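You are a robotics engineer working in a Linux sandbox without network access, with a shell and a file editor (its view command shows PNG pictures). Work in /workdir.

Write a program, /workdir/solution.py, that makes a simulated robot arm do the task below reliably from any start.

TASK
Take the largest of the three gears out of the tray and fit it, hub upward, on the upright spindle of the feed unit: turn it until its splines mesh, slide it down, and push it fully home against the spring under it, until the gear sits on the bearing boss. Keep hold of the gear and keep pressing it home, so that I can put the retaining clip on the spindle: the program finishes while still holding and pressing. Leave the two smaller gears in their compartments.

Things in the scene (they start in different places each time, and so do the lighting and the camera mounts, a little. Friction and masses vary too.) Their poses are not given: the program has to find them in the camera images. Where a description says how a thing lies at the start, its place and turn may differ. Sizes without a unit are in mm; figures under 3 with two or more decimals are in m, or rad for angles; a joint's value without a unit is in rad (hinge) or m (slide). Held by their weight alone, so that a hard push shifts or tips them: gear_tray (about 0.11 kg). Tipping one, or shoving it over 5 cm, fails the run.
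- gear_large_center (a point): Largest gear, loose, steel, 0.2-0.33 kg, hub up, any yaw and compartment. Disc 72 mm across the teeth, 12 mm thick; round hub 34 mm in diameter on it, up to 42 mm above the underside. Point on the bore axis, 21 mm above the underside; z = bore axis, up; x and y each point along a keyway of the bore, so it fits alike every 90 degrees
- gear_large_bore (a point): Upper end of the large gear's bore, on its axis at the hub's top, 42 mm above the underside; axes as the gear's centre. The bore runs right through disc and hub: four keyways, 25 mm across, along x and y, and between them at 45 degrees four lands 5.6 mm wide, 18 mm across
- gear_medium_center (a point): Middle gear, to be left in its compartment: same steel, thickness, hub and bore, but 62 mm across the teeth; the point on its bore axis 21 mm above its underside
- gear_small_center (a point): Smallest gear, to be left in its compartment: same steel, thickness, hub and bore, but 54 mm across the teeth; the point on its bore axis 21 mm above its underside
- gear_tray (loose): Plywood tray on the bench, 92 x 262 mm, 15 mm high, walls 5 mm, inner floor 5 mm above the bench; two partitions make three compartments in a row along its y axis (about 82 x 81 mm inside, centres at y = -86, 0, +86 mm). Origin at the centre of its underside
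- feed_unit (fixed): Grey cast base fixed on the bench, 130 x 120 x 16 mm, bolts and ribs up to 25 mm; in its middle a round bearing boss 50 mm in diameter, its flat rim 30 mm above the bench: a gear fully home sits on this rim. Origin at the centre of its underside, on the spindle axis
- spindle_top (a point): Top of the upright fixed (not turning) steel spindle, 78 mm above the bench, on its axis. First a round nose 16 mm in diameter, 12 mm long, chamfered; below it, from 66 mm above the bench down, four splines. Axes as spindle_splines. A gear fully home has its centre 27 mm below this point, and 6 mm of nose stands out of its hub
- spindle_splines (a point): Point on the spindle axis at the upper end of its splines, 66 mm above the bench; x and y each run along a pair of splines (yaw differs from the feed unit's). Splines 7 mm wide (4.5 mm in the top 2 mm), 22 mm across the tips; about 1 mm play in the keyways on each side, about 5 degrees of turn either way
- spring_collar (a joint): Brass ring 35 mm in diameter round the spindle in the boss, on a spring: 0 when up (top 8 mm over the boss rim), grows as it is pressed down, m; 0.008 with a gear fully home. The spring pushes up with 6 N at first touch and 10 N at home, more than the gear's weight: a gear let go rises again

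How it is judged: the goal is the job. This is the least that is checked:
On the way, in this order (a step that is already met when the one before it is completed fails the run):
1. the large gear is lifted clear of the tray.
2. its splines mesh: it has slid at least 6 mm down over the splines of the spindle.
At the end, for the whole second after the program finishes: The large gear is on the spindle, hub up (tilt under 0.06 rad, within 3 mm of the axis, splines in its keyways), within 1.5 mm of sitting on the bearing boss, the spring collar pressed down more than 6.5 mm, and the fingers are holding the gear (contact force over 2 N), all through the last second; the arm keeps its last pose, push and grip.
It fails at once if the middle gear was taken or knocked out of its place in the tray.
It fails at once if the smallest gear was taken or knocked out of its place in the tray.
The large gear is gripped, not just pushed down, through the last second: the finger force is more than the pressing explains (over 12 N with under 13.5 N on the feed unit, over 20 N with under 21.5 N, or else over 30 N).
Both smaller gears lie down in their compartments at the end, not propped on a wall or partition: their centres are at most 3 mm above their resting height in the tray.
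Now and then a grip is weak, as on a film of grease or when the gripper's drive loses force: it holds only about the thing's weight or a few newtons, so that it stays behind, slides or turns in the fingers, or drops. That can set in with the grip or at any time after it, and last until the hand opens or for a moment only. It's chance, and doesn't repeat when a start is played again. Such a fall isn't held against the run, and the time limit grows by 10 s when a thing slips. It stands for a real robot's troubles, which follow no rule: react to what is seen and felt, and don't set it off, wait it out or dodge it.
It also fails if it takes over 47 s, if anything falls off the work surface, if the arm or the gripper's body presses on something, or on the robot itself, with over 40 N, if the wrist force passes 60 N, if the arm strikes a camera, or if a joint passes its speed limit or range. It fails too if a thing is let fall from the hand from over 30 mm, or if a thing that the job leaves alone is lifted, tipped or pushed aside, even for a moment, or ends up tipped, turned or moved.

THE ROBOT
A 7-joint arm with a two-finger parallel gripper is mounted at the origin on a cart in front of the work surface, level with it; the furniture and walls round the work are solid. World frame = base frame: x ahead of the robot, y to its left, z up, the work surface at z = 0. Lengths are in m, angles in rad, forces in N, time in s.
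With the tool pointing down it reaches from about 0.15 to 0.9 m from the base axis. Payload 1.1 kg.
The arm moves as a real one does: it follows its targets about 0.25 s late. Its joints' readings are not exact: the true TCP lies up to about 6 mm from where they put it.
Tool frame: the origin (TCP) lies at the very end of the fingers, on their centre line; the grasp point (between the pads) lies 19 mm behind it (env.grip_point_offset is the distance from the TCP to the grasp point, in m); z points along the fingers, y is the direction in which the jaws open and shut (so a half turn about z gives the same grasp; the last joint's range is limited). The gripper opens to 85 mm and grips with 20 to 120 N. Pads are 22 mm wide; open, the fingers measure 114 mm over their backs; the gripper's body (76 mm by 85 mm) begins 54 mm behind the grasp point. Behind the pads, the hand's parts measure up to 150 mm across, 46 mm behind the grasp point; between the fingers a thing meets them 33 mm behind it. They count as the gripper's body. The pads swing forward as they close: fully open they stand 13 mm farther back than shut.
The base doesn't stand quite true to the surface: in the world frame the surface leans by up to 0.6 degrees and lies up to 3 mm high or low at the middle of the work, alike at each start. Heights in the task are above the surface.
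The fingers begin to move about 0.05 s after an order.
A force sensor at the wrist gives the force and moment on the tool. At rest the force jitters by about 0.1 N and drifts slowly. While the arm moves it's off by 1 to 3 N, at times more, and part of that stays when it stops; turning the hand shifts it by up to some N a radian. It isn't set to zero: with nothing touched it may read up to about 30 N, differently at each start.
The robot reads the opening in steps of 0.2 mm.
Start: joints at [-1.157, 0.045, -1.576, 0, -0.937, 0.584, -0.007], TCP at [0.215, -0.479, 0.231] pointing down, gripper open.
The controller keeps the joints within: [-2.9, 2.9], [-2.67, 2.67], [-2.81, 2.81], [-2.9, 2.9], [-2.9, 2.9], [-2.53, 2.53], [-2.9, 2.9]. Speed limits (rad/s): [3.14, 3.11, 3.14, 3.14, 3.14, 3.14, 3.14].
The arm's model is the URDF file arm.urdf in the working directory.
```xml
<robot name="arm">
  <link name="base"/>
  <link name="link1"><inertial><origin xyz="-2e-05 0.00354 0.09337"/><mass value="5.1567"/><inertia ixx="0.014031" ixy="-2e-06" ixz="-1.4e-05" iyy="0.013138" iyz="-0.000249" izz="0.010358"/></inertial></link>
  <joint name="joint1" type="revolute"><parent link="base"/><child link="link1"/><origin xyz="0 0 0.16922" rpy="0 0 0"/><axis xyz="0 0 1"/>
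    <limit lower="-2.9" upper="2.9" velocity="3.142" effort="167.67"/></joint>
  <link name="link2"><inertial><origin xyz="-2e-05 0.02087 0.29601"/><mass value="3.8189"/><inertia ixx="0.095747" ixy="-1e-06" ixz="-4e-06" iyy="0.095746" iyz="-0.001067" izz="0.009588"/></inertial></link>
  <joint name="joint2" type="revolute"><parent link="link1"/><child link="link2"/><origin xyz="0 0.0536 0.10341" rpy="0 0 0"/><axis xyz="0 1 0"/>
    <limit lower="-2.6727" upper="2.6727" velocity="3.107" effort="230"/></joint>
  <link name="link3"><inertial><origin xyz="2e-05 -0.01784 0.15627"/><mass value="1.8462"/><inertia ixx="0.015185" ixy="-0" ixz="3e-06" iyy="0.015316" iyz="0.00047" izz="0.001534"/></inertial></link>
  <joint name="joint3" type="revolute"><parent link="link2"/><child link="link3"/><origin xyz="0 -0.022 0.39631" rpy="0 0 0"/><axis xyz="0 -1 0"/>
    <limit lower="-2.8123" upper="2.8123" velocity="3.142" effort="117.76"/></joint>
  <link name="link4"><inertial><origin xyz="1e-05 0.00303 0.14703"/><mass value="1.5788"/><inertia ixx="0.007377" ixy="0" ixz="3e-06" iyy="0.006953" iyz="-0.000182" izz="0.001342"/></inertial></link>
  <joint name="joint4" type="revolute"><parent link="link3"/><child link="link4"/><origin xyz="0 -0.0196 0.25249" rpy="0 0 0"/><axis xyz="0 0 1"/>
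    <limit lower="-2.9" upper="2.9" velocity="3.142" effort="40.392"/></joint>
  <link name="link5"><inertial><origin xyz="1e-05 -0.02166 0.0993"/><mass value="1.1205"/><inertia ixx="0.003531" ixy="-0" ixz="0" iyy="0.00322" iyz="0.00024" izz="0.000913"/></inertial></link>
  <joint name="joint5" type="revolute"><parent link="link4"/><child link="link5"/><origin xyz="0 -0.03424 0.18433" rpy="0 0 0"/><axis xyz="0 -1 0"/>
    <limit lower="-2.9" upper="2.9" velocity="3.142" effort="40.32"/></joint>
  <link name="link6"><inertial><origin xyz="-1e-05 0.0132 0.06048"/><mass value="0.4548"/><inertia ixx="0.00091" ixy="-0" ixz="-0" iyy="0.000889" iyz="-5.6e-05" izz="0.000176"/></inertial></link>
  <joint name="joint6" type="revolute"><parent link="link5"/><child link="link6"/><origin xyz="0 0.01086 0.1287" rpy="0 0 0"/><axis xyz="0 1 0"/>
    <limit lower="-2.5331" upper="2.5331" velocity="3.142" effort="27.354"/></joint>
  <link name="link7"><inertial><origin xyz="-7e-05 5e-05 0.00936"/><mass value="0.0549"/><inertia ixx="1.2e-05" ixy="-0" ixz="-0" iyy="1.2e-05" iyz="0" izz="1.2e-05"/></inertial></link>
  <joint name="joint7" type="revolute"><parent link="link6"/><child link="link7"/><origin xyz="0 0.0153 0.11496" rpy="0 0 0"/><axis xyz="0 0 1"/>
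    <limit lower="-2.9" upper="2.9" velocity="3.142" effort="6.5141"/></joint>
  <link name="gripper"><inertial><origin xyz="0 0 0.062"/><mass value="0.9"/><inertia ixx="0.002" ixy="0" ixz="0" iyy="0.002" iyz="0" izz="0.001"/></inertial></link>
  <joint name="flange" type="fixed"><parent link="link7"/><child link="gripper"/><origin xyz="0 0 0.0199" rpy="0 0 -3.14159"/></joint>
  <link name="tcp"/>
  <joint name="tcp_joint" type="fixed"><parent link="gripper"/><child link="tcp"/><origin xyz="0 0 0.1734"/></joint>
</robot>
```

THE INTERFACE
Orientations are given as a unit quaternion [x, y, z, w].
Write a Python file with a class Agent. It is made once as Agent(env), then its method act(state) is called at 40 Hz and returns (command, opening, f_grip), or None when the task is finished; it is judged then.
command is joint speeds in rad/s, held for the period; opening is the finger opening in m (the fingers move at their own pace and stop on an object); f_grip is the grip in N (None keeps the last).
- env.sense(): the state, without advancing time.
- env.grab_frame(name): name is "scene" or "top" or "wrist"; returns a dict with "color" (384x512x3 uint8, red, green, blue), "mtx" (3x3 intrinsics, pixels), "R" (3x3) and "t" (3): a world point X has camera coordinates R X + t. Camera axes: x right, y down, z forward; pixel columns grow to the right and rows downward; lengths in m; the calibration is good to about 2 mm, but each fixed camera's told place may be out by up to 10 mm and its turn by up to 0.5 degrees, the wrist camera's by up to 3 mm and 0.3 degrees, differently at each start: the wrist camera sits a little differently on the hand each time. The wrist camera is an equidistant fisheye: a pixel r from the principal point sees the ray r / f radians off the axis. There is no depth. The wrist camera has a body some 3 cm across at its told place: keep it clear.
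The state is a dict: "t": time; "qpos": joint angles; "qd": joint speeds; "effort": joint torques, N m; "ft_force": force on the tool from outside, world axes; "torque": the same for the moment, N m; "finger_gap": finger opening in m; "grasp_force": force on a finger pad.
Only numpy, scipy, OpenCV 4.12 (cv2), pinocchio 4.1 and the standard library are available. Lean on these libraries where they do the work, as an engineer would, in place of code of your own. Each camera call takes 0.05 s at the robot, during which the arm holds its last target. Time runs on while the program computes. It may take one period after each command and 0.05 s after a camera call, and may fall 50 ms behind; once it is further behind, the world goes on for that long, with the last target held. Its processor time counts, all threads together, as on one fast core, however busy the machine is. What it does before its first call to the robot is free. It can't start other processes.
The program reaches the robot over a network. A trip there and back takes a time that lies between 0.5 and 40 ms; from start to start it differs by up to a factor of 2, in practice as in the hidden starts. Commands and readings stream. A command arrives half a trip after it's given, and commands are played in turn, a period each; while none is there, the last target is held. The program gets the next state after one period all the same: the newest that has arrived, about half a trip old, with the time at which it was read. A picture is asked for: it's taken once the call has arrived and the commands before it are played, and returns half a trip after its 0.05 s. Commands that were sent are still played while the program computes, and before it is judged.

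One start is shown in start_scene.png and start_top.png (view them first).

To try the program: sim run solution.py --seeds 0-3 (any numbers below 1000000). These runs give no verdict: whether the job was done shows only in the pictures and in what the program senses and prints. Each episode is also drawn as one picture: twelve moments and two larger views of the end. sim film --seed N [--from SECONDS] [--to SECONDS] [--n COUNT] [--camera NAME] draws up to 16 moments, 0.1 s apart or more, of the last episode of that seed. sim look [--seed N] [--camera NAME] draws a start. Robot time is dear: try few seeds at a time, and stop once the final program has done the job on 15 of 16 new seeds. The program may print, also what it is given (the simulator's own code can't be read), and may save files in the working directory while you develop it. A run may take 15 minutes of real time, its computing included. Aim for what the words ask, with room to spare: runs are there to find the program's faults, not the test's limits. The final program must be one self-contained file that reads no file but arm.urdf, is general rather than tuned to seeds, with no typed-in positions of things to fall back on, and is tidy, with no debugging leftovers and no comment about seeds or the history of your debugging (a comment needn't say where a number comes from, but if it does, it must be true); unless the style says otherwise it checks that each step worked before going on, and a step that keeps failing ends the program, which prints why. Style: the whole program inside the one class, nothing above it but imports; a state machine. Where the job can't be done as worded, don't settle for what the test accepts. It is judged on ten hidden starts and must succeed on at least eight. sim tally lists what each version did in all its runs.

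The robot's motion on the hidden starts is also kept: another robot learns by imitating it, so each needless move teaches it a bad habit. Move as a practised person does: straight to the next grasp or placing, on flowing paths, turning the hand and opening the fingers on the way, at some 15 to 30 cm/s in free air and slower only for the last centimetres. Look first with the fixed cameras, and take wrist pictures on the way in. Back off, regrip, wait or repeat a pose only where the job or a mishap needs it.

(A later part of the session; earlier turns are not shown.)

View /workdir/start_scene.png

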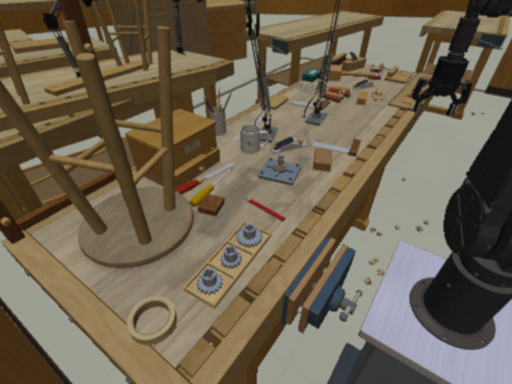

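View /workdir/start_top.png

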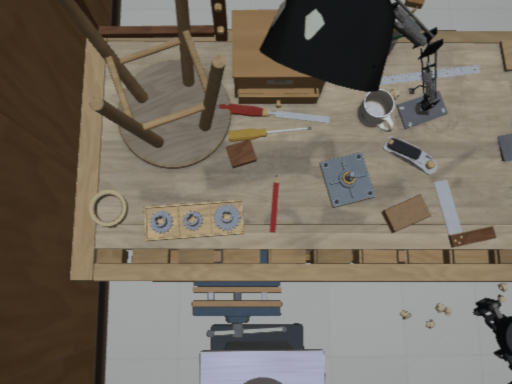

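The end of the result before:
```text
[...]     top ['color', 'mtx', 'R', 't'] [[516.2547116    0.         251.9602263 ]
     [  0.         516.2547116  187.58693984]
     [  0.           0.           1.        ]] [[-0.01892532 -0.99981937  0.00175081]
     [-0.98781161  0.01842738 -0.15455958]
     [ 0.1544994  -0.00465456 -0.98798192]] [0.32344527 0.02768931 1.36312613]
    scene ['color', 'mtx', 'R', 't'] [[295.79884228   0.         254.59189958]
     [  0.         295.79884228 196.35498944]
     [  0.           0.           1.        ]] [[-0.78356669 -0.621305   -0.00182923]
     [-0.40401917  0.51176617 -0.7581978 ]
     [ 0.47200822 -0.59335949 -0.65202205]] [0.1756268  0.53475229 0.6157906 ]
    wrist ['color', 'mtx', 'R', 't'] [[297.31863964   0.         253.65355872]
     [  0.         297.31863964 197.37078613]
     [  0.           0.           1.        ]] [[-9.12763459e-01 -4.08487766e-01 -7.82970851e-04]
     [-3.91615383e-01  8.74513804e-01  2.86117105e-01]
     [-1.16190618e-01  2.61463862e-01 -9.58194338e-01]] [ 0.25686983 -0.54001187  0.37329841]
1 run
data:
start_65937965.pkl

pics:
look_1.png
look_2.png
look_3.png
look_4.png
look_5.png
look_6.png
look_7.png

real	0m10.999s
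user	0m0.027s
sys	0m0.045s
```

```bash
cd /workdir; cat > k.py <<'E'
import numpy as np, pinocchio as pin, pickle, glob, cv2
np.set_printoptions(precision=4,suppress=True,linewidth=150)
M=pin.buildModelFromUrdf('arm.urdf'); D=M.createData(); F=M.getFrameId('tcp')
def fk(q):
    pin.framesForwardKinematics(M,D,np.array(q)); return D.oMf[F].copy()
E
python3 -c "
from k import *
d=pickle.load(open(glob.glob('data/start*')[0],'rb'))
T=fk(d['st']['qpos']);print(T)
f=d['wrist'];C=pin.SE3(f['R'].T,-f['R'].T@f['t']);print(T.inverse()*C)
f=d['top']
for uv in [(180,210),(328,170),(210,50),(88,92),(375,95),(320,70)]:
  r=f['R'].T@np.linalg.inv(f['mtx'])@[*uv,1];c=-f['R'].T@f['t'];print(c-r*c[2]/r[2])
cv2.imwrite('m.png',np.vstack([cv2.resize(f['color'][120:250,140:380,::-1],None,fx=5,fy=5,interpolation=cv2.INTER_CUBIC),cv2.resize(d['scene']['color'][:,:,::-1],(1200,900),interpolation=cv2.INTER_CUBIC)]))
"
```

View /workdir/m.png

```text
  R =
    0.409392    -0.912358 -0.000518186
   -0.912357    -0.409393   0.00136661
 -0.00145898 -8.67104e-05    -0.999999
  p =  0.214775 -0.478591  0.230594

  R =
-0.000990467    -0.958611    -0.284718
    0.999999 -0.000750823 -0.000950833
 0.000697706    -0.284719     0.958611
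  p =  0.0730627 -0.0132728   -0.14281

[0.48   0.2133 0.    ]
[ 0.5806 -0.184   0.    ]
[0.927  0.1309 0.    ]
[0.8111 0.4672 0.    ]
[ 0.788 -0.322  0.   ]
[ 0.8629 -0.1735  0.    ]
```

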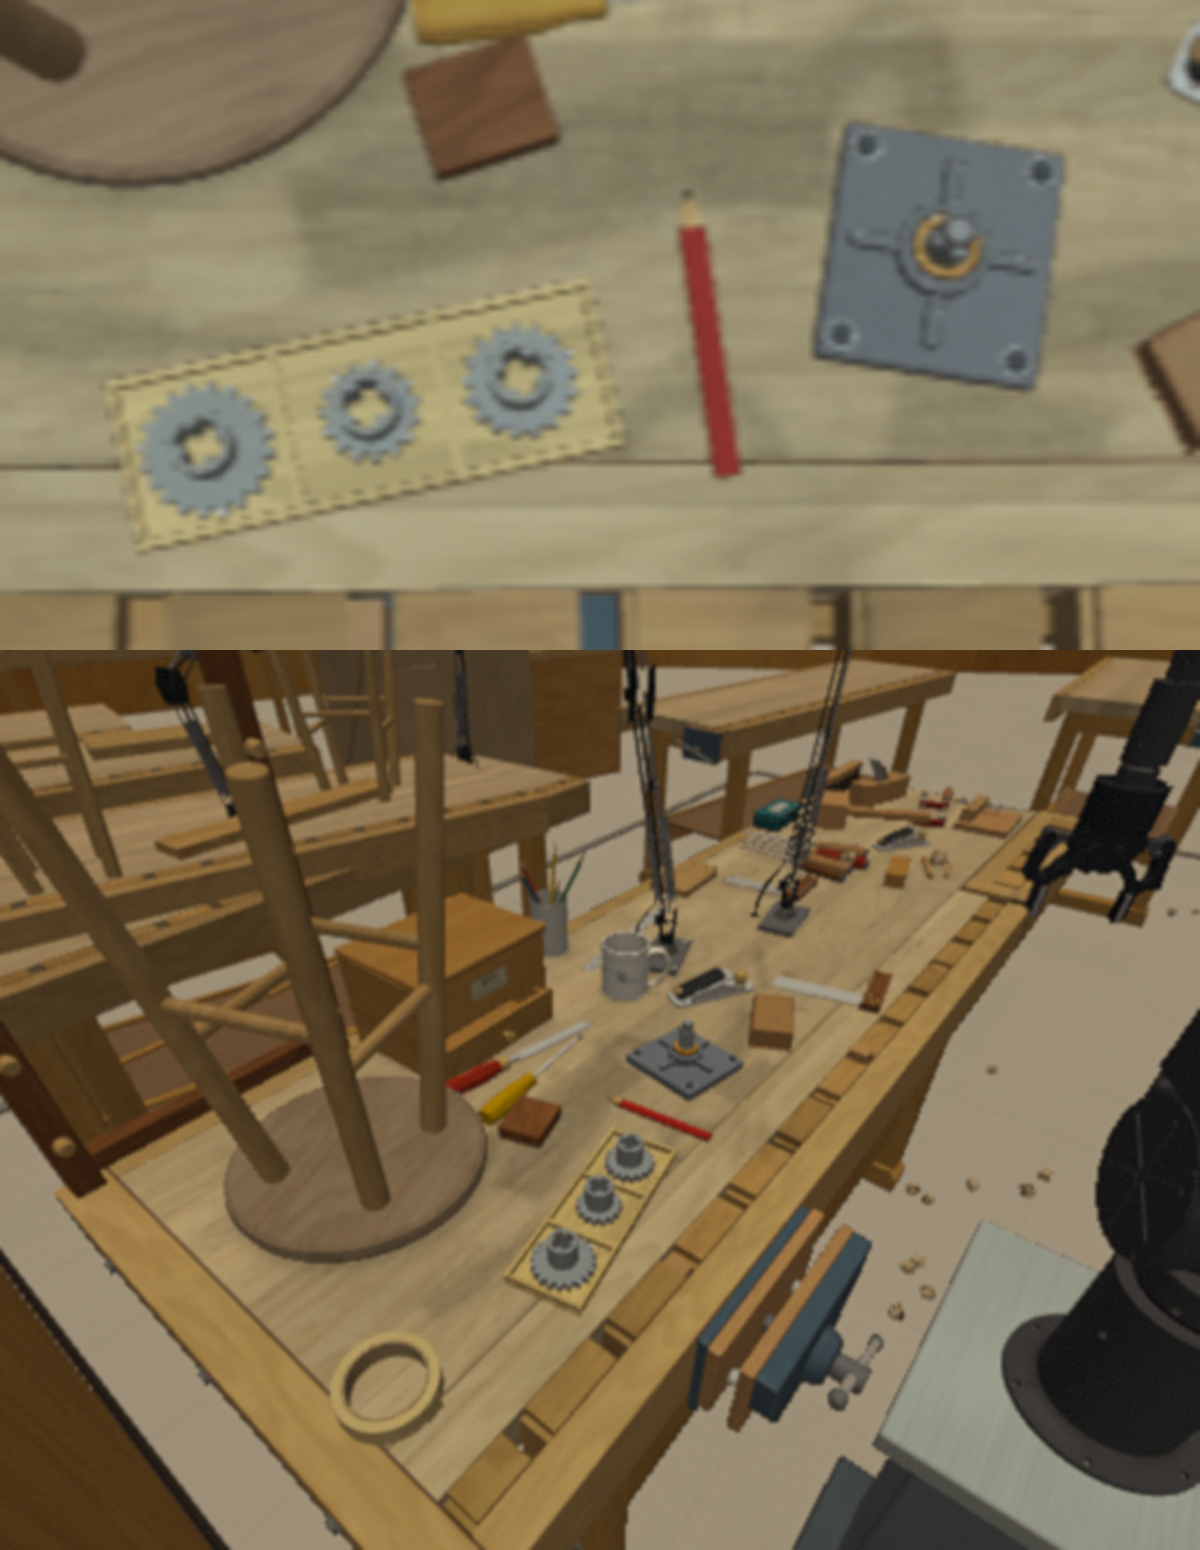

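```bash
cd /workdir; cat > t_top.py <<'E'
from k import *
d=pickle.load(open(glob.glob('data/start*')[0],'rb'));f=d['top']
xs=np.arange(0.25,0.9,0.002);ys=np.arange(-0.65,0.65,0.002)
X,Y=np.meshgrid(xs,ys,indexing='ij');P=np.stack([X,Y,0*X+.017],-1)@f['R'].T+f['t'];uv=(P@f['mtx'].T);uv=(uv[...,:2]/uv[...,2:]).astype('f4')
out=[]
for n in ['start_top.png']+[f'pics/look_{i}.png' for i in range(1,6)]:
    im=cv2.imread(n)[...,::-1].astype('f4')+4
    r=cv2.remap(im,uv,None,1)+1
    b=np.log(r[...,2]/r[...,0]);m=np.median(b[80:250,150:500]);print(m,np.median(b));b-=m
    out.append(np.clip(128+b*220,0,255).astype('u1'))
cv2.imwrite('m.png',np.vstack([np.hstack(out[i:i+2]) for i in (0,2,4)]))
E
python3 t_top.py
```

View /workdir/m.png

```text
-0.17860085 -0.19121638
-0.2856815 -0.3001603
-0.23741582 -0.26192415
-0.2873867 -0.29781252
-0.2012859 -0.2127037
-0.16958056 -0.18219513
```

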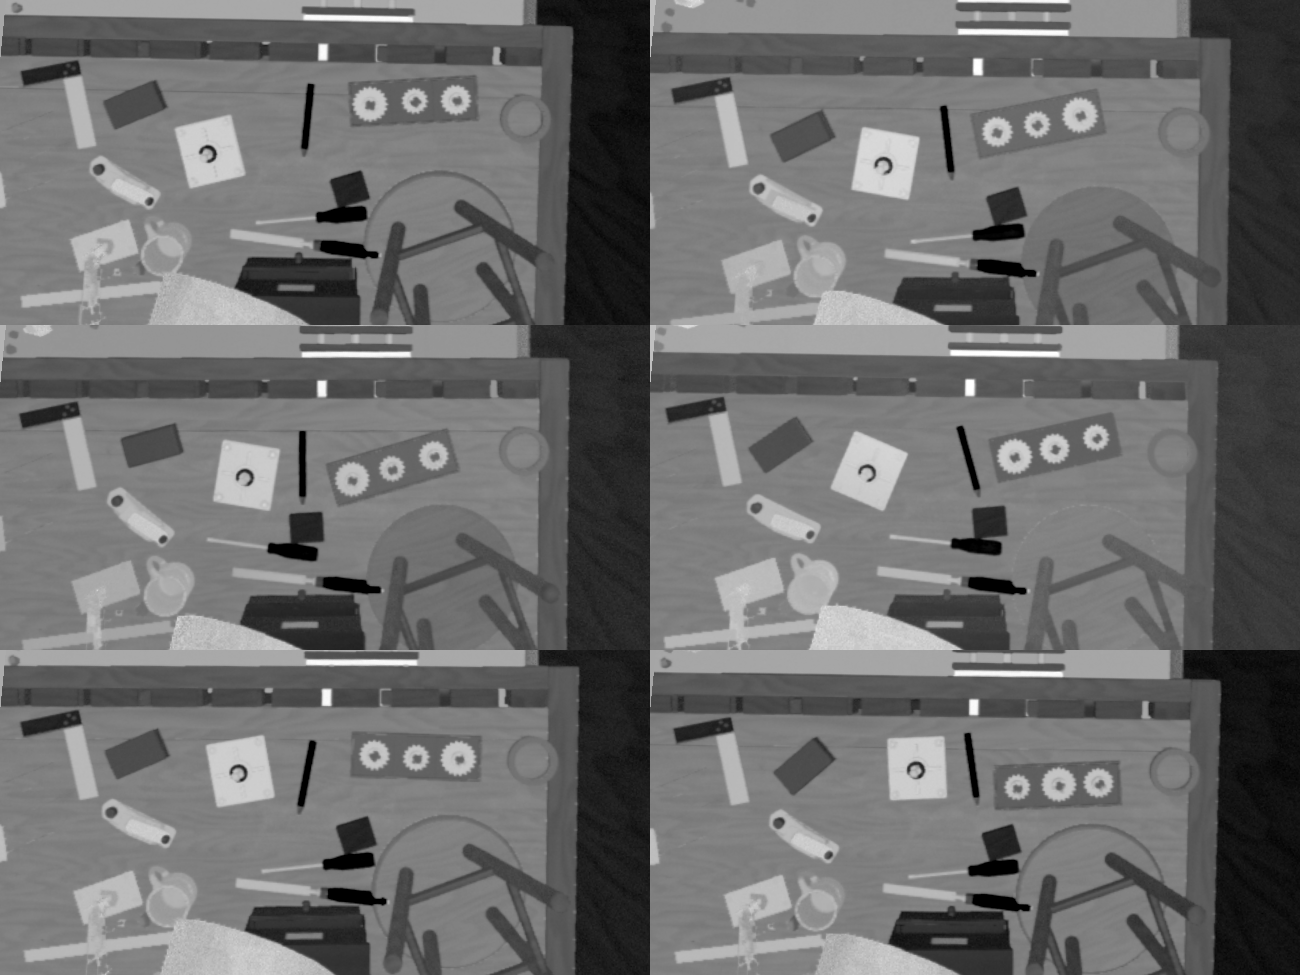

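```bash
cd /workdir; cat > probe1.py <<'E'
import numpy as np, pickle, cv2, pinocchio as pin
class Agent:
    def __init__(s, env):
        s.env=env; s.M=pin.buildModelFromUrdf('arm.urdf'); s.D=s.M.createData(); s.F=s.M.getFrameId('tcp')
        s.g=s.run(); s.log=[]; s.fr=[]; s.op=.085
    def act(s, st):
        s.st=st
        v=next(s.g,None)
        if v is None:
            pickle.dump((s.log,s.fr),open(f'/workdir/data/p1_{int(s.fr[0]["color"].sum())}.pkl','wb')); return None
        s.q=s.q+v/40; s.log.append(dict(st,qc=s.q.copy()))
        return v,s.op,70
    def fk(s,q):
        pin.framesForwardKinematics(s.M,s.D,q); return s.D.oMf[s.F].copy()
    def grab(s,n,tag=''):
        f=s.env.grab_frame(n); f['st']=s.env.sense(); f['st0']=s.st; f['n']=n; f['tag']=tag; s.fr.append(f); return f
    def ik(s,p,yaw):
        R=pin.rpy.rpyToMatrix(np.pi,0,yaw); q=s.q.copy()
        for i in range(3):
            T=s.fk(q); J=pin.computeFrameJacobian(s.M,s.D,q,s.F,pin.LOCAL_WORLD_ALIGNED)
            e=np.r_[p-T.translation,pin.log3(R@T.rotation.T)]
            q=q+np.linalg.pinv(J)@e
        return (q-s.q)*40
    def move(s,p,yaw,T,every=0,tag=''):
        p0,y0=s.p,s.y;n=int(T*40)
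        for i in range(1,n+1):
            u=i/n;u=u*u*(3-2*u)
            yield s.ik(p0+(np.array(p)-p0)*u,y0+(yaw-y0)*u)
            if every and i%every==0: s.grab('wrist',tag)
        s.p,s.y=np.array(p),yaw
    def wait(s,T,tag=None):
        for i in range(int(T*40)): yield np.zeros(7)
        if tag: s.grab('wrist',tag)
    def run(s):
        s.q=s.st['qpos'].copy(); T=s.fk(s.q); s.p=T.translation.copy(); s.y=np.arctan2(T.rotation[1,0],T.rotation[0,0])
        f=s.grab('top')
        xs=np.arange(0.25,0.9,0.002);ys=np.arange(-0.65,0.65,0.002)
        X,Y=np.meshgrid(xs,ys);P=np.stack([X,Y,0*X+.016],-1)@f['R'].T+f['t'];uv=(P@f['mtx'].T);uv=(uv[...,:2]/uv[...,2:]).astype('f4')
        r=cv2.remap(f['color'].astype('f4'),uv,None,1)+5;b=np.log(r[...,2]/r[...,0]);b-=np.median(b)
        gs=[]
        for c in cv2.findContours((b>.13).astype('u1'),cv2.RETR_LIST,1)[0]:
            (x,y),(w,h),a=cv2.minAreaRect(c);A=cv2.contourArea(c);pos=np.array([xs[0]+x*.002,ys[0]+y*.002])
            if 55<min(w,h) and max(w,h)<72 and A>.88*w*h: fu=pos;print('fu',pos,w,h,a)
            if 20<min(w,h) and max(w,h)<40 and abs(w-h)<4: gs.append((A,pos));print('g',pos,w,h,A)
        g=max(gs,key=lambda a:a[0])[1]; y=-np.pi/2
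        yield from s.move([fu[0],fu[1]+.06,.11],y,2.5,20,'a')
        yield from s.wait(.7,'sp')
        yield from s.move([*g,.10],y,1.8,12,'b')
        yield from s.wait(.7,'g')
        yield from s.move([*g,.026],y,1,12,'c')
        yield from s.wait(.7,'g2')
        s.op=0
        yield from s.wait(1.2,'grip')
        yield from s.move([*g,.125],y,1)
        yield from s.wait(.6,'lift')
        yield from s.move([fu[0],fu[1]+.075,.125],y,1.6,16,'d')
        yield from s.wait(.7,'s75')
        yield from s.move([fu[0],fu[1]+.045,.12],y,.5)
        yield from s.wait(.7,'s45')
        yield from s.move([fu[0],fu[1],.12],y,.5)
        yield from s.wait(.7,'s0')
        s.grab('scene');s.grab('top')
E
time sim run probe1.py --seeds 1-2; python3 -c "
from k import *
for k,n in enumerate(sorted(glob.glob('data/p1*'))):
  log,fr=pickle.load(open(n,'rb'))
  I=[f['color'][...,::-1] for f in fr if f['tag'] in('sp','g','g2','grip','lift','s75','s45','s0')]+[fr[-2]['color'][...,::-1]]
  cv2.imwrite(f'm{k}.png',np.vstack([np.hstack(I[i:i+3]) for i in (0,3,6)]))
"
```

View /workdir/m0.png

```text
seed 1: ran (18.32 s, 0.14 s of it while the program computed)
  peaks (forces smoothed over 0.04 s; joint_speed as a share of its limit): {'wrist_N': 25.29, 'joint_speed': 0.25}
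  printed:
    g [0.48015384 0.20976935] 33.9280891418457 33.9280891418457 843.5
    g [0.499 0.123] 25.0 25.0 455.5
    g [0.51289999 0.04370001] 29.09295082092285 28.776723861694336 611.0
    fu [ 0.57612238 -0.18009006] 59.94316101074219 65.1762924194336 80.21759033203125
seed 2: ran (18.52 s, 0.05 s of it while the program computed)
  peaks (forces smoothed over 0.04 s; joint_speed as a share of its limit): {'wrist_N': 22.08, 'joint_speed': 0.26}
  printed:
    g [0.538 0.223] 29.0 28.0 603.5
    g [0.564 0.137] 25.0 24.0 435.5
    g [0.58465515 0.05513794] 33.61085510253906 33.98224639892578 843.5
    fu [ 0.57359061 -0.16198657] 60.65107727050781 65.98049926757812 79.99201965332031
seed 1 drawn, picture: /workdir/pics/film_3_1.png
seed 2 drawn, picture: /workdir/pics/film_3_2.png
2 run

real	2m10.128s
user	0m0.116s
sys	0m0.027s
```

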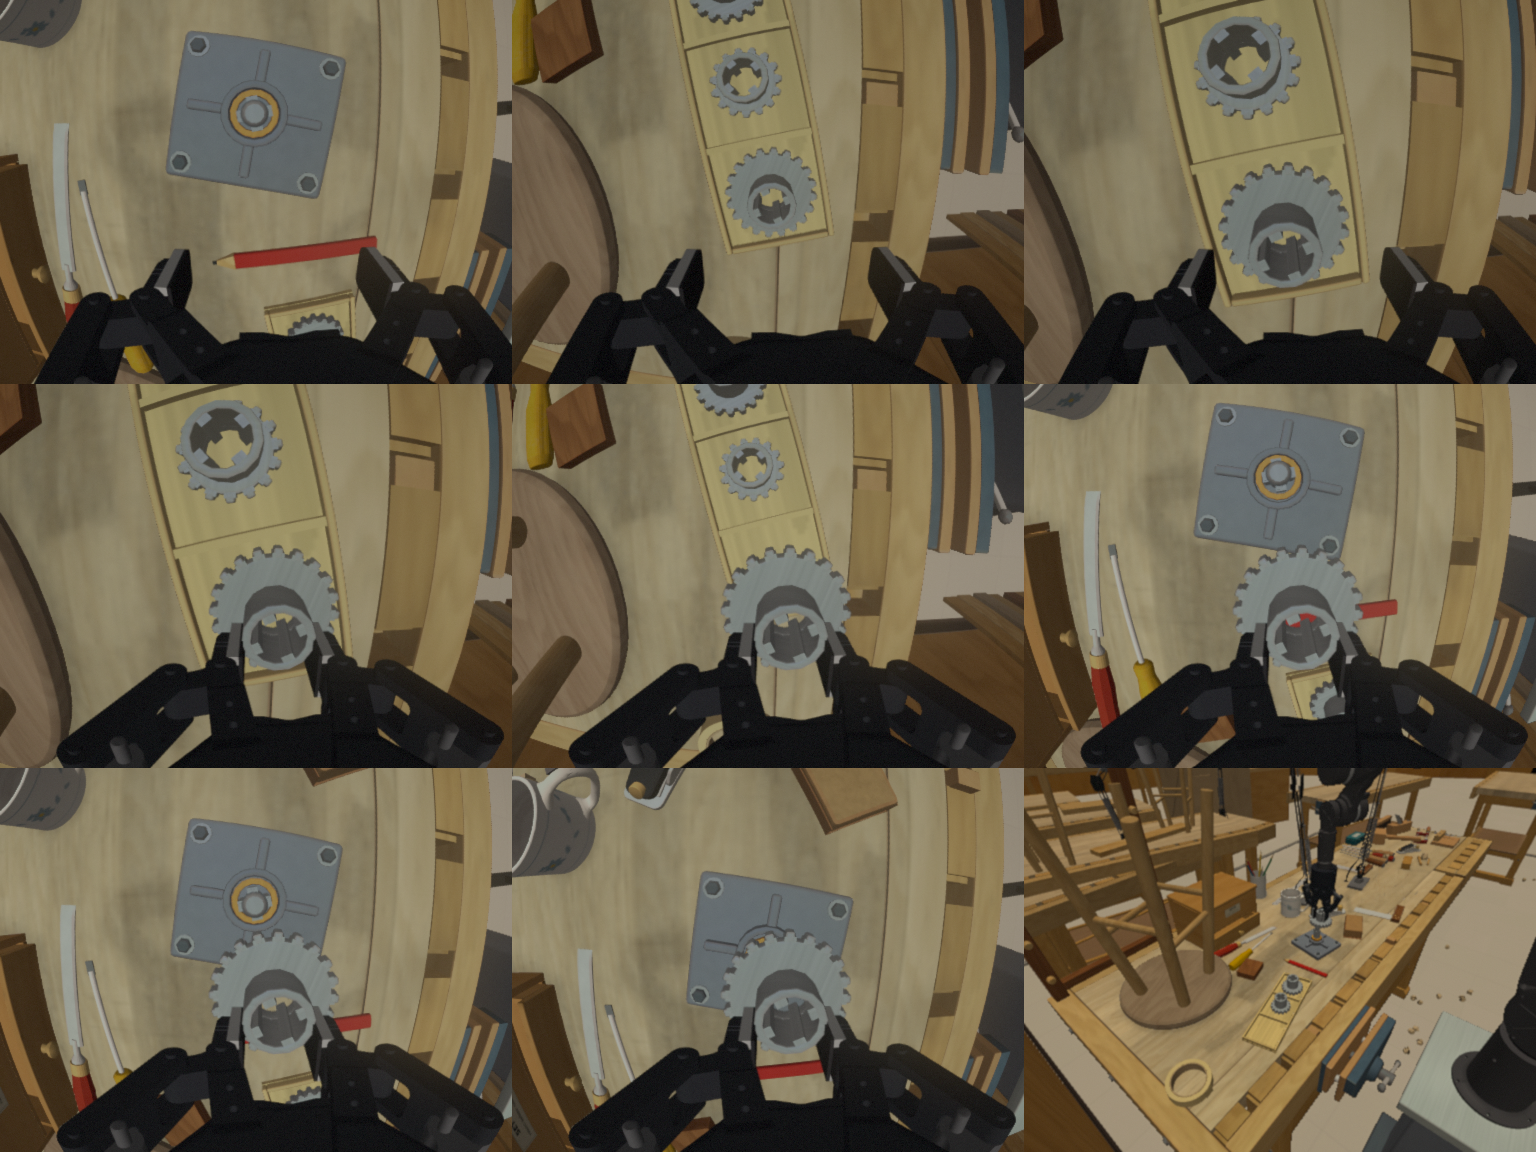

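```bash
cd /workdir; cat >> k.py <<'E'
def proj(f,P):
    c=P@f['R'].T+f['t'];r=np.hypot(c[...,0],c[...,1])+1e-12
    k=np.arctan2(r,c[...,2])/r*f['mtx'][0,0]
    return c[...,:2]*k[...,None]+f['mtx'][:2,2]
def rect(f,c,half,n):
    a=np.linspace(-half,half,n);X,Y=np.meshgrid(a,-a)
    return cv2.remap(f['color'],proj(f,np.stack([X,Y,0*X],-1)+c).astype('f4'),None,cv2.INTER_CUBIC)
E
python3 -c "
from k import *
rows=[]
for k,n in enumerate(sorted(glob.glob('data/p1*'))):
  log,fr=pickle.load(open(n,'rb'))
  t={f['tag']:f for f in fr}
  fu=fk(t['s0']['st']['qpos']).translation;g=fk(t['grip']['st']['qpos']).translation
  I=[rect(t[a],[*fu[:2],.066],.03,380) for a in('sp','s75','s45')]+[rect(t['lift'],[*g[:2],.146],.05,380)]
  rows.append(np.hstack(I))
  d=[f for f in fr if f['tag']=='d'];a=[f for f in fr if f['tag']=='a']
  rows.append(np.hstack([rect(f,[*fu[:2],.066],.03,380) for f in(a[-2],a[-1],d[-2])]+[rect(t['g'],[*g[:2],.047],.05,380)]))
  for f in fr:
    if f['n']=='wrist':
      C=pin.SE3(f['R'].T,-f['R'].T@f['t']);print(f['tag'],round(f['st0']['t'],3),round(f['st']['t'],3),(fk(f['st0']['qpos']).inverse()*C).translation,(fk(f['st']['qpos']).inverse()*C).translation)
  if k==0:
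   for l in log[::8]: print(round(l['t'],2),fk(l['qc']).translation,fk(l['qpos']).translation,l['ft_force'].round(1),l['torque'].round(2),round(l['finger_gap'],4),round(l['grasp_force'],1))
cv2.imwrite('m.png',np.clip(np.vstack(rows)[...,::-1]*1.5,0,255))
"
```

View /workdir/m.png

```text
a 0.642 0.708 [ 0.0723 -0.015  -0.1422] [ 0.0754 -0.0077 -0.1446]
a 1.208 1.275 [ 0.0712 -0.0168 -0.1418] [ 0.0789 -0.0026 -0.146 ]
a 1.775 1.85 [ 0.0692 -0.019  -0.141 ] [ 0.0813 -0.002  -0.1469]
a 2.35 2.417 [ 0.0705 -0.0162 -0.1418] [ 0.0807 -0.0047 -0.1456]
a 2.917 2.983 [ 0.0719 -0.0145 -0.1424] [ 0.076 -0.01  -0.144]
sp 3.683 3.75 [ 0.073  -0.0133 -0.1428] [ 0.0731 -0.0132 -0.1428]
b 4.05 4.117 [ 0.0723 -0.0133 -0.1427] [ 0.0761 -0.0139 -0.1432]
b 4.417 4.483 [ 0.0704 -0.0125 -0.1428] [ 0.0818 -0.0159 -0.143 ]
b 4.783 4.858 [ 0.0674 -0.0117 -0.1426] [ 0.0849 -0.0167 -0.1432]
b 5.158 5.225 [ 0.0692 -0.0121 -0.1427] [ 0.0851 -0.0167 -0.1432]
b 5.525 5.592 [ 0.0698 -0.0123 -0.1427] [ 0.0828 -0.0162 -0.143 ]
b 5.892 5.958 [ 0.0715 -0.0126 -0.1425] [ 0.0774 -0.015  -0.1437]
g 6.658 6.725 [ 0.073  -0.0133 -0.1428] [ 0.0731 -0.0133 -0.1428]
c 7.025 7.092 [ 0.073  -0.0134 -0.1425] [ 0.0734 -0.0126 -0.144 ]
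c 7.392 7.467 [ 0.0731 -0.0132 -0.1413] [ 0.073  -0.0134 -0.1485]
c 7.767 7.833 [ 0.0731 -0.0133 -0.1415] [ 0.073  -0.0133 -0.1468]
g2 8.633 8.7 [ 0.0731 -0.0133 -0.1428] [ 0.073  -0.0133 -0.1428]
grip 9.9 9.967 [ 0.0731 -0.0133 -0.1428] [ 0.0731 -0.0133 -0.1428]
lift 11.567 11.633 [ 0.073  -0.0133 -0.1428] [ 0.0731 -0.0133 -0.1427]
d 12.033 12.1 [ 0.0749 -0.014  -0.143 ] [ 0.0668 -0.0109 -0.1422]
d 12.5 12.575 [ 0.0773 -0.0143 -0.1428] [ 0.0578 -0.0094 -0.1429]
d 12.975 13.042 [ 0.0774 -0.0146 -0.1428] [ 0.0601 -0.0093 -0.1428]
d 13.442 13.508 [ 0.0753 -0.0141 -0.1427] [ 0.0671 -0.0111 -0.1431]
s75 14.208 14.275 [ 0.0731 -0.0133 -0.1428] [ 0.073  -0.0133 -0.1428]
s45 15.475 15.542 [ 0.0731 -0.0133 -0.1428] [ 0.073  -0.0133 -0.1428]
s0 16.742 16.808 [ 0.0731 -0.0133 -0.1428] [ 0.073  -0.0133 -0.1428]
0.0 [ 0.2149 -0.4785  0.2306] [ 0.2148 -0.4786  0.2306] [  1.8 -11.4  -5.2] [ 0.03 -0.01  0.01] 0.0855 0.0
0.34 [ 0.223  -0.4704  0.2278] [ 0.2149 -0.4788  0.2309] [  1.8 -11.5  -5.2] [ 0.03 -0.    0.01] 0.0851 0.0
0.54 [ 0.2426 -0.451   0.2213] [ 0.2208 -0.4757  0.2318] [  1.7 -11.3  -4.7] [0.01 0.01 0.01] 0.0851 0.0
0.81 [ 0.2712 -0.4226  0.2118] [ 0.2427 -0.4534  0.2233] [  1.9 -11.2  -5.1] [ 0.05 -0.01  0.01] 0.0851 0.0
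1.01 [ 0.3069 -0.3872  0.1999] [ 0.2634 -0.4335  0.2166] [  1.1 -12.1  -4.7] [0.01 0.02 0.02] 0.0851 0.0
1.21 [ 0.3472 -0.3472  0.1864] [ 0.2947 -0.4021  0.2061] [  1.8 -11.4  -5.9] [0.02 0.01 0.02] 0.0851 0.0
1.48 [ 0.39   -0.3047  0.1721] [ 0.3381 -0.3572  0.1915] [  2. -11.  -5.] [0.01 0.01 0.04] 0.0851 0.0
1.68 [ 0.4331 -0.2619  0.1577] [ 0.3753 -0.3219  0.1823] [  0.6 -11.1  -5. ] [ 0.02 -0.01  0.04] 0.0851 0.0
1.95 [ 0.4743 -0.2211  0.144 ] [ 0.4284 -0.2655  0.1613] [  2.8 -10.4  -5.9] [ 0.08 -0.07  0.06] 0.0851 0.0
2.15 [ 0.5113 -0.1844  0.1316] [ 0.4588 -0.234   0.1503] [  1.6 -10.6  -5.4] [ 0.02 -0.01  0.06] 0.0851 0.0
2.35 [ 0.5419 -0.154   0.1214] [ 0.4946 -0.1989  0.1386] [  1.7 -11.1  -4.9] [ 0.04 -0.03  0.07] 0.0851 0.0
2.62 [ 0.564  -0.1321  0.1141] [ 0.5328 -0.1614  0.1258] [  1.9 -11.3  -4.4] [ 0.03 -0.04  0.07] 0.0851 0.0
2.82 [ 0.5752 -0.121   0.1103] [ 0.5543 -0.1405  0.1189] [  1.2 -11.7  -4.6] [ 0.04 -0.04  0.07] 0.0851 0.0
3.08 [ 0.5761 -0.1201  0.11  ] [ 0.5723 -0.1237  0.1125] [  1.6 -11.4  -5.4] [ 0.05 -0.05  0.07] 0.0851 0.0
3.28 [ 0.5761 -0.1201  0.11  ] [ 0.5756 -0.1211  0.1111] [  1.6 -11.3  -5.3] [ 0.04 -0.04  0.08] 0.0851 0.0
3.48 [ 0.5761 -0.1201  0.11  ] [ 0.5764 -0.1206  0.1109] [  1.4 -11.3  -5.1] [ 0.03 -0.04  0.08] 0.0851 0.0
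3.68 [ 0.5761 -0.1199  0.11  ] [ 0.5766 -0.1203  0.1108] [  1.5 -11.4  -5.2] [ 0.03 -0.03  0.08] 0.0851 0.0
3.95 [ 0.572  -0.1059  0.1096] [ 0.5767 -0.1198  0.1107] [  1.3 -11.6  -5.5] [ 0.01 -0.04  0.07] 0.0851 0.0
4.22 [ 0.5626 -0.0736  0.1086] [ 0.5742 -0.1056  0.1096] [  1.5 -11.9  -5.3] [ 0.04 -0.04  0.07] 0.0851 0.0
4.42 [ 0.5494 -0.0284  0.1072] [ 0.5669 -0.0835  0.1094] [  1.8 -12.4  -4.8] [-0.   -0.04  0.07] 0.0851 0.0
4.68 [0.5341 0.0243 0.1056] [ 0.5537 -0.0379  0.1085] [  1.9 -12.4  -5.5] [-0.01 -0.04  0.08] 0.0851 0.0
4.96 [0.5182 0.079  0.104 ] [0.5363 0.022  0.1067] [  0.4 -11.8  -5.3] [ 0.07 -0.02  0.08] 0.0851 0.0
5.16 [0.5033 0.1303 0.1024] [0.5247 0.0621 0.1054] [  1.3 -12.6  -4.9] [ 0.01 -0.03  0.08] 0.0851 0.0
5.42 [0.4909 0.1728 0.1011] [0.508  0.1188 0.1037] [  1.3 -12.   -5.9] [ 0.02 -0.03  0.07] 0.0851 0.0
5.69 [0.4827 0.201  0.1003] [0.493  0.168  0.1028] [  1.1 -11.2  -5.5] [ 0.07 -0.02  0.09] 0.0851 0.0
5.89 [0.4802 0.2098 0.1   ] [0.4843 0.1909 0.102 ] [  1.1 -11.1  -5.5] [ 0.06 -0.02  0.08] 0.0851 0.0
6.16 [0.4802 0.2098 0.1   ] [0.4805 0.2069 0.1003] [  1.6 -11.3  -5.5] [ 0.05 -0.03  0.07] 0.0851 0.0
6.36 [0.4802 0.2098 0.1   ] [0.4808 0.2091 0.1005] [  1.2 -11.3  -5.4] [ 0.04 -0.02  0.08] 0.0851 0.0
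6.56 [0.4802 0.2098 0.1   ] [0.4809 0.2097 0.1006] [  1.4 -11.6  -5.2] [ 0.04 -0.03  0.08] 0.0851 0.0
6.83 [0.4802 0.2098 0.0968] [0.4809 0.21   0.1006] [  1.3 -11.4  -4.9] [ 0.04 -0.03  0.07] 0.0851 0.0
7.03 [0.4802 0.2098 0.0816] [0.4814 0.2103 0.0996] [  1.2 -11.5  -4.9] [ 0.03 -0.03  0.07] 0.0851 0.0
7.29 [0.4802 0.2098 0.0602] [0.4819 0.2105 0.0866] [  1.3 -12.1  -5. ] [ 0.02 -0.02  0.08] 0.0851 0.0
7.57 [0.4802 0.2098 0.0397] [0.4805 0.21   0.0618] [  0.9 -11.7  -5.5] [ 0.03 -0.03  0.06] 0.0851 0.0
7.77 [0.4802 0.2098 0.0272] [0.481  0.2102 0.047 ] [  1.5 -11.8  -4.5] [ 0.04 -0.03  0.08] 0.0851 0.0
8.03 [0.4802 0.2098 0.026 ] [0.4805 0.2099 0.0308] [  1.3 -11.4  -5.2] [ 0.03 -0.03  0.08] 0.0851 0.0
8.23 [0.4802 0.2098 0.026 ] [0.4808 0.2101 0.0277] [  1.5 -11.1  -5.3] [ 0.03 -0.03  0.07] 0.0851 0.0
8.43 [0.4802 0.2098 0.026 ] [0.4809 0.2101 0.027 ] [  1.4 -11.2  -5.1] [ 0.03 -0.03  0.08] 0.0851 0.0
8.63 [0.4802 0.2098 0.026 ] [0.4809 0.21   0.0268] [  1.1 -11.4  -4.9] [ 0.03 -0.01  0.08] 0.0851 0.0
8.9 [0.4802 0.2098 0.026 ] [0.4808 0.2099 0.0267] [  1.3 -11.4  -4.7] [ 0.04 -0.02  0.07] 0.0681 0.0
9.1 [0.4802 0.2098 0.026 ] [0.4818 0.2101 0.0268] [  3.8 -11.8  -2.6] [-0.04 -0.48  0.1 ] 0.0382 1.1
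9.3 [0.4802 0.2098 0.026 ] [0.4823 0.2103 0.027 ] [  0.7 -11.6  20.5] [-0.23  0.18  0.14] 0.0315 61.6
9.5 [0.4802 0.2098 0.026 ] [0.4823 0.2103 0.027 ] [  0.6 -11.5  20.3] [-0.23  0.17  0.16] 0.0315 61.6
9.7 [0.4802 0.2098 0.026 ] [0.4823 0.2103 0.027 ] [  0.5 -11.6  20.4] [-0.23  0.17  0.16] 0.0315 61.6
9.9 [0.4802 0.2098 0.0262] [0.4823 0.2103 0.027 ] [  0.6 -11.7  20.4] [-0.23  0.18  0.16] 0.0315 61.6
10.17 [0.4802 0.2098 0.0388] [0.4823 0.2103 0.027 ] [  0.5 -11.6  20.3] [-0.25  0.18  0.15] 0.0315 61.6
10.37 [0.4802 0.2098 0.0644] [0.4791 0.2089 0.0296] [  2.  -11.6  -8.8] [ 0.09 -0.17  0.1 ] 0.0312 63.9
10.57 [0.4802 0.2098 0.0937] [0.4794 0.209  0.0529] [  1.5 -11.4  -8.6] [ 0.07 -0.04  0.07] 0.0312 63.9
10.77 [0.4802 0.2098 0.117 ] [0.4812 0.2098 0.0828] [  1.  -11.2  -8. ] [ 0.07 -0.02  0.09] 0.0312 63.9
10.97 [0.4802 0.2098 0.125 ] [0.4814 0.2099 0.1081] [  1.4 -11.2  -6.8] [ 0.07 -0.02  0.09] 0.0312 63.9
11.17 [0.4802 0.2098 0.125 ] [0.4813 0.2098 0.1216] [  1.6 -11.8  -7.4] [ 0.06 -0.02  0.08] 0.0312 63.9
11.37 [0.4802 0.2098 0.125 ] [0.4806 0.2095 0.1244] [  1.6 -11.6  -7.8] [ 0.08 -0.03  0.08] 0.0312 63.9
11.57 [0.4802 0.2095 0.125 ] [0.4806 0.2096 0.1252] [  1.5 -11.7  -8.1] [ 0.07 -0.02  0.08] 0.0312 63.9
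11.83 [0.4853 0.1928 0.125 ] [0.4806 0.2099 0.1256] [  1.4 -11.7  -7.9] [ 0.09 -0.02  0.09] 0.0312 63.9
12.03 [0.4969 0.1549 0.125 ] [0.4847 0.2004 0.1269] [  1.7 -11.1  -7.6] [ 0.13 -0.    0.08] 0.0312 63.9
12.3 [0.5126 0.1032 0.125 ] [0.4958 0.1636 0.1269] [  1.6 -10.8  -7.4] [0.12 0.01 0.07] 0.0312 63.9
12.5 [0.5304 0.045  0.125 ] [0.5072 0.122  0.1267] [  0.9 -10.9  -6.7] [ 0.09 -0.04  0.08] 0.0312 63.9
12.78 [ 0.5478 -0.0123  0.125 ] [0.5246 0.0578 0.1266] [  1.  -11.3  -7.3] [ 0.11 -0.02  0.08] 0.0312 63.9
12.97 [ 0.5628 -0.0613  0.125 ] [0.5398 0.0094 0.1269] [  1.9 -11.5  -7. ] [ 0.07 -0.03  0.09] 0.0312 63.9
13.24 [ 0.5729 -0.0946  0.125 ] [ 0.5569 -0.0489  0.1267] [  2.1 -11.2  -7.7] [ 0.07 -0.03  0.08] 0.0312 63.9
13.44 [ 0.5761 -0.1051  0.125 ] [ 0.5682 -0.0813  0.1267] [  1.  -12.4  -8.1] [ 0.01 -0.05  0.08] 0.0312 63.9
13.71 [ 0.5761 -0.1051  0.125 ] [ 0.5752 -0.1016  0.1256] [  1.4 -11.6  -8.1] [ 0.04 -0.04  0.08] 0.0312 63.9
13.91 [ 0.5761 -0.1051  0.125 ] [ 0.5763 -0.1039  0.1257] [  1.5 -11.5  -8. ] [ 0.06 -0.05  0.08] 0.0312 63.9
14.11 [ 0.5761 -0.1051  0.125 ] [ 0.5766 -0.1046  0.1258] [  1.4 -11.4  -7.8] [ 0.06 -0.04  0.08] 0.0312 63.9
14.38 [ 0.5761 -0.1098  0.1242] [ 0.5766 -0.105   0.1257] [  1.3 -11.2  -7.8] [ 0.08 -0.03  0.08] 0.0312 63.9
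14.57 [ 0.5761 -0.1266  0.1214] [ 0.5767 -0.108   0.1253] [  1.3 -10.6  -7.8] [ 0.09 -0.03  0.08] 0.0312 63.9
14.78 [ 0.5761 -0.1351  0.12  ] [ 0.5767 -0.1208  0.1231] [  1.8 -11.5  -8.2] [ 0.06 -0.03  0.07] 0.0312 63.9
14.97 [ 0.5761 -0.1351  0.12  ] [ 0.5766 -0.1318  0.1211] [  1.5 -12.   -7.6] [ 0.03 -0.02  0.08] 0.0312 63.9
15.18 [ 0.5761 -0.1351  0.12  ] [ 0.5767 -0.1344  0.1208] [  1.4 -11.7  -7.7] [ 0.06 -0.03  0.1 ] 0.0312 63.9
15.38 [ 0.5761 -0.1351  0.12  ] [ 0.5767 -0.1348  0.1208] [  1.4 -11.8  -7.9] [ 0.06 -0.02  0.08] 0.0312 63.9
15.64 [ 0.5761 -0.1421  0.12  ] [ 0.5767 -0.135   0.1207] [  1.3 -11.6  -7.9] [ 0.05 -0.02  0.09] 0.0312 63.9
15.84 [ 0.5761 -0.1674  0.12  ] [ 0.5767 -0.1395  0.1208] [  1.2 -11.2  -8. ] [ 0.14 -0.02  0.08] 0.0312 63.9
16.04 [ 0.5761 -0.1801  0.12  ] [ 0.5768 -0.1587  0.1207] [  1.3 -11.6  -8.3] [ 0.07 -0.04  0.06] 0.0312 63.9
16.24 [ 0.5761 -0.1801  0.12  ] [ 0.5766 -0.1756  0.1205] [  1.2 -11.4  -7.7] [ 0.02 -0.02  0.08] 0.0312 63.9
16.44 [ 0.5761 -0.1801  0.12  ] [ 0.5765 -0.1793  0.1207] [  1.4 -11.6  -7.8] [ 0.05 -0.03  0.07] 0.0312 63.9
16.64 [ 0.5761 -0.1801  0.12  ] [ 0.5766 -0.18    0.1208] [  1.6 -11.5  -7.7] [ 0.06 -0.03  0.08] 0.0312 63.9
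a 0.567 0.65 [ 0.0719 -0.0158 -0.1419] [ 0.0762 -0.0067 -0.145 ]
a 1.15 1.225 [ 0.0702 -0.0185 -0.1413] [ 0.0793 -0.0025 -0.146 ]
a 1.725 1.8 [ 0.0689 -0.0191 -0.1411] [ 0.0817 -0.0019 -0.1466]
a 2.3 2.383 [ 0.069  -0.0177 -0.1414] [ 0.0824 -0.0034 -0.1461]
a 2.883 2.967 [ 0.0713 -0.0151 -0.1422] [ 0.0766 -0.0095 -0.1442]
sp 3.667 3.742 [ 0.073  -0.0133 -0.1428] [ 0.0731 -0.0132 -0.1428]
b 4.042 4.117 [ 0.0725 -0.0134 -0.1428] [ 0.0745 -0.013  -0.1428]
b 4.417 4.5 [ 0.0712 -0.0133 -0.1425] [ 0.078  -0.0132 -0.1438]
b 4.8 4.883 [ 0.0705 -0.0135 -0.1428] [ 0.0796 -0.0128 -0.143 ]
b 5.183 5.258 [ 0.0703 -0.0134 -0.1428] [ 0.0788 -0.013  -0.1428]
b 5.558 5.633 [ 0.0708 -0.0135 -0.1426] [ 0.0777 -0.0126 -0.143 ]
b 5.933 6.008 [ 0.0719 -0.0134 -0.1428] [ 0.0752 -0.0131 -0.1429]
g 6.708 6.792 [ 0.073  -0.0133 -0.1428] [ 0.0731 -0.0133 -0.1428]
c 7.092 7.167 [ 0.073  -0.0134 -0.1424] [ 0.0731 -0.0127 -0.144 ]
c 7.467 7.542 [ 0.0731 -0.0132 -0.1405] [ 0.073  -0.0134 -0.1477]
c 7.842 7.917 [ 0.0731 -0.0133 -0.1408] [ 0.0731 -0.0134 -0.1468]
g2 8.717 8.8 [ 0.0731 -0.0133 -0.1428] [ 0.0731 -0.0133 -0.1429]
grip 10.0 10.083 [ 0.0731 -0.0133 -0.1428] [ 0.0731 -0.0133 -0.1428]
lift 11.683 11.758 [ 0.0731 -0.0133 -0.1429] [ 0.0731 -0.0133 -0.1427]
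d 12.158 12.233 [ 0.0743 -0.0133 -0.1431] [ 0.07   -0.0131 -0.1422]
d 12.633 12.717 [ 0.0759 -0.013  -0.1428] [ 0.0661 -0.0138 -0.1429]
d 13.117 13.2 [ 0.076  -0.013  -0.1428] [ 0.0662 -0.0138 -0.1428]
d 13.6 13.675 [ 0.0746 -0.0131 -0.1428] [ 0.0704 -0.0137 -0.1428]
s75 14.375 14.45 [ 0.0731 -0.0133 -0.1428] [ 0.073  -0.0133 -0.1428]
s45 15.65 15.733 [ 0.0731 -0.0133 -0.1428] [ 0.073  -0.0133 -0.1428]
s0 16.933 17.017 [ 0.0731 -0.0133 -0.1428] [ 0.073  -0.0133 -0.1428]
[ WARN:0@6.595] global loadsave.cpp:1063 imwrite_ Unsupported depth image for selected encoder is fallbacked to CV_8U.
```

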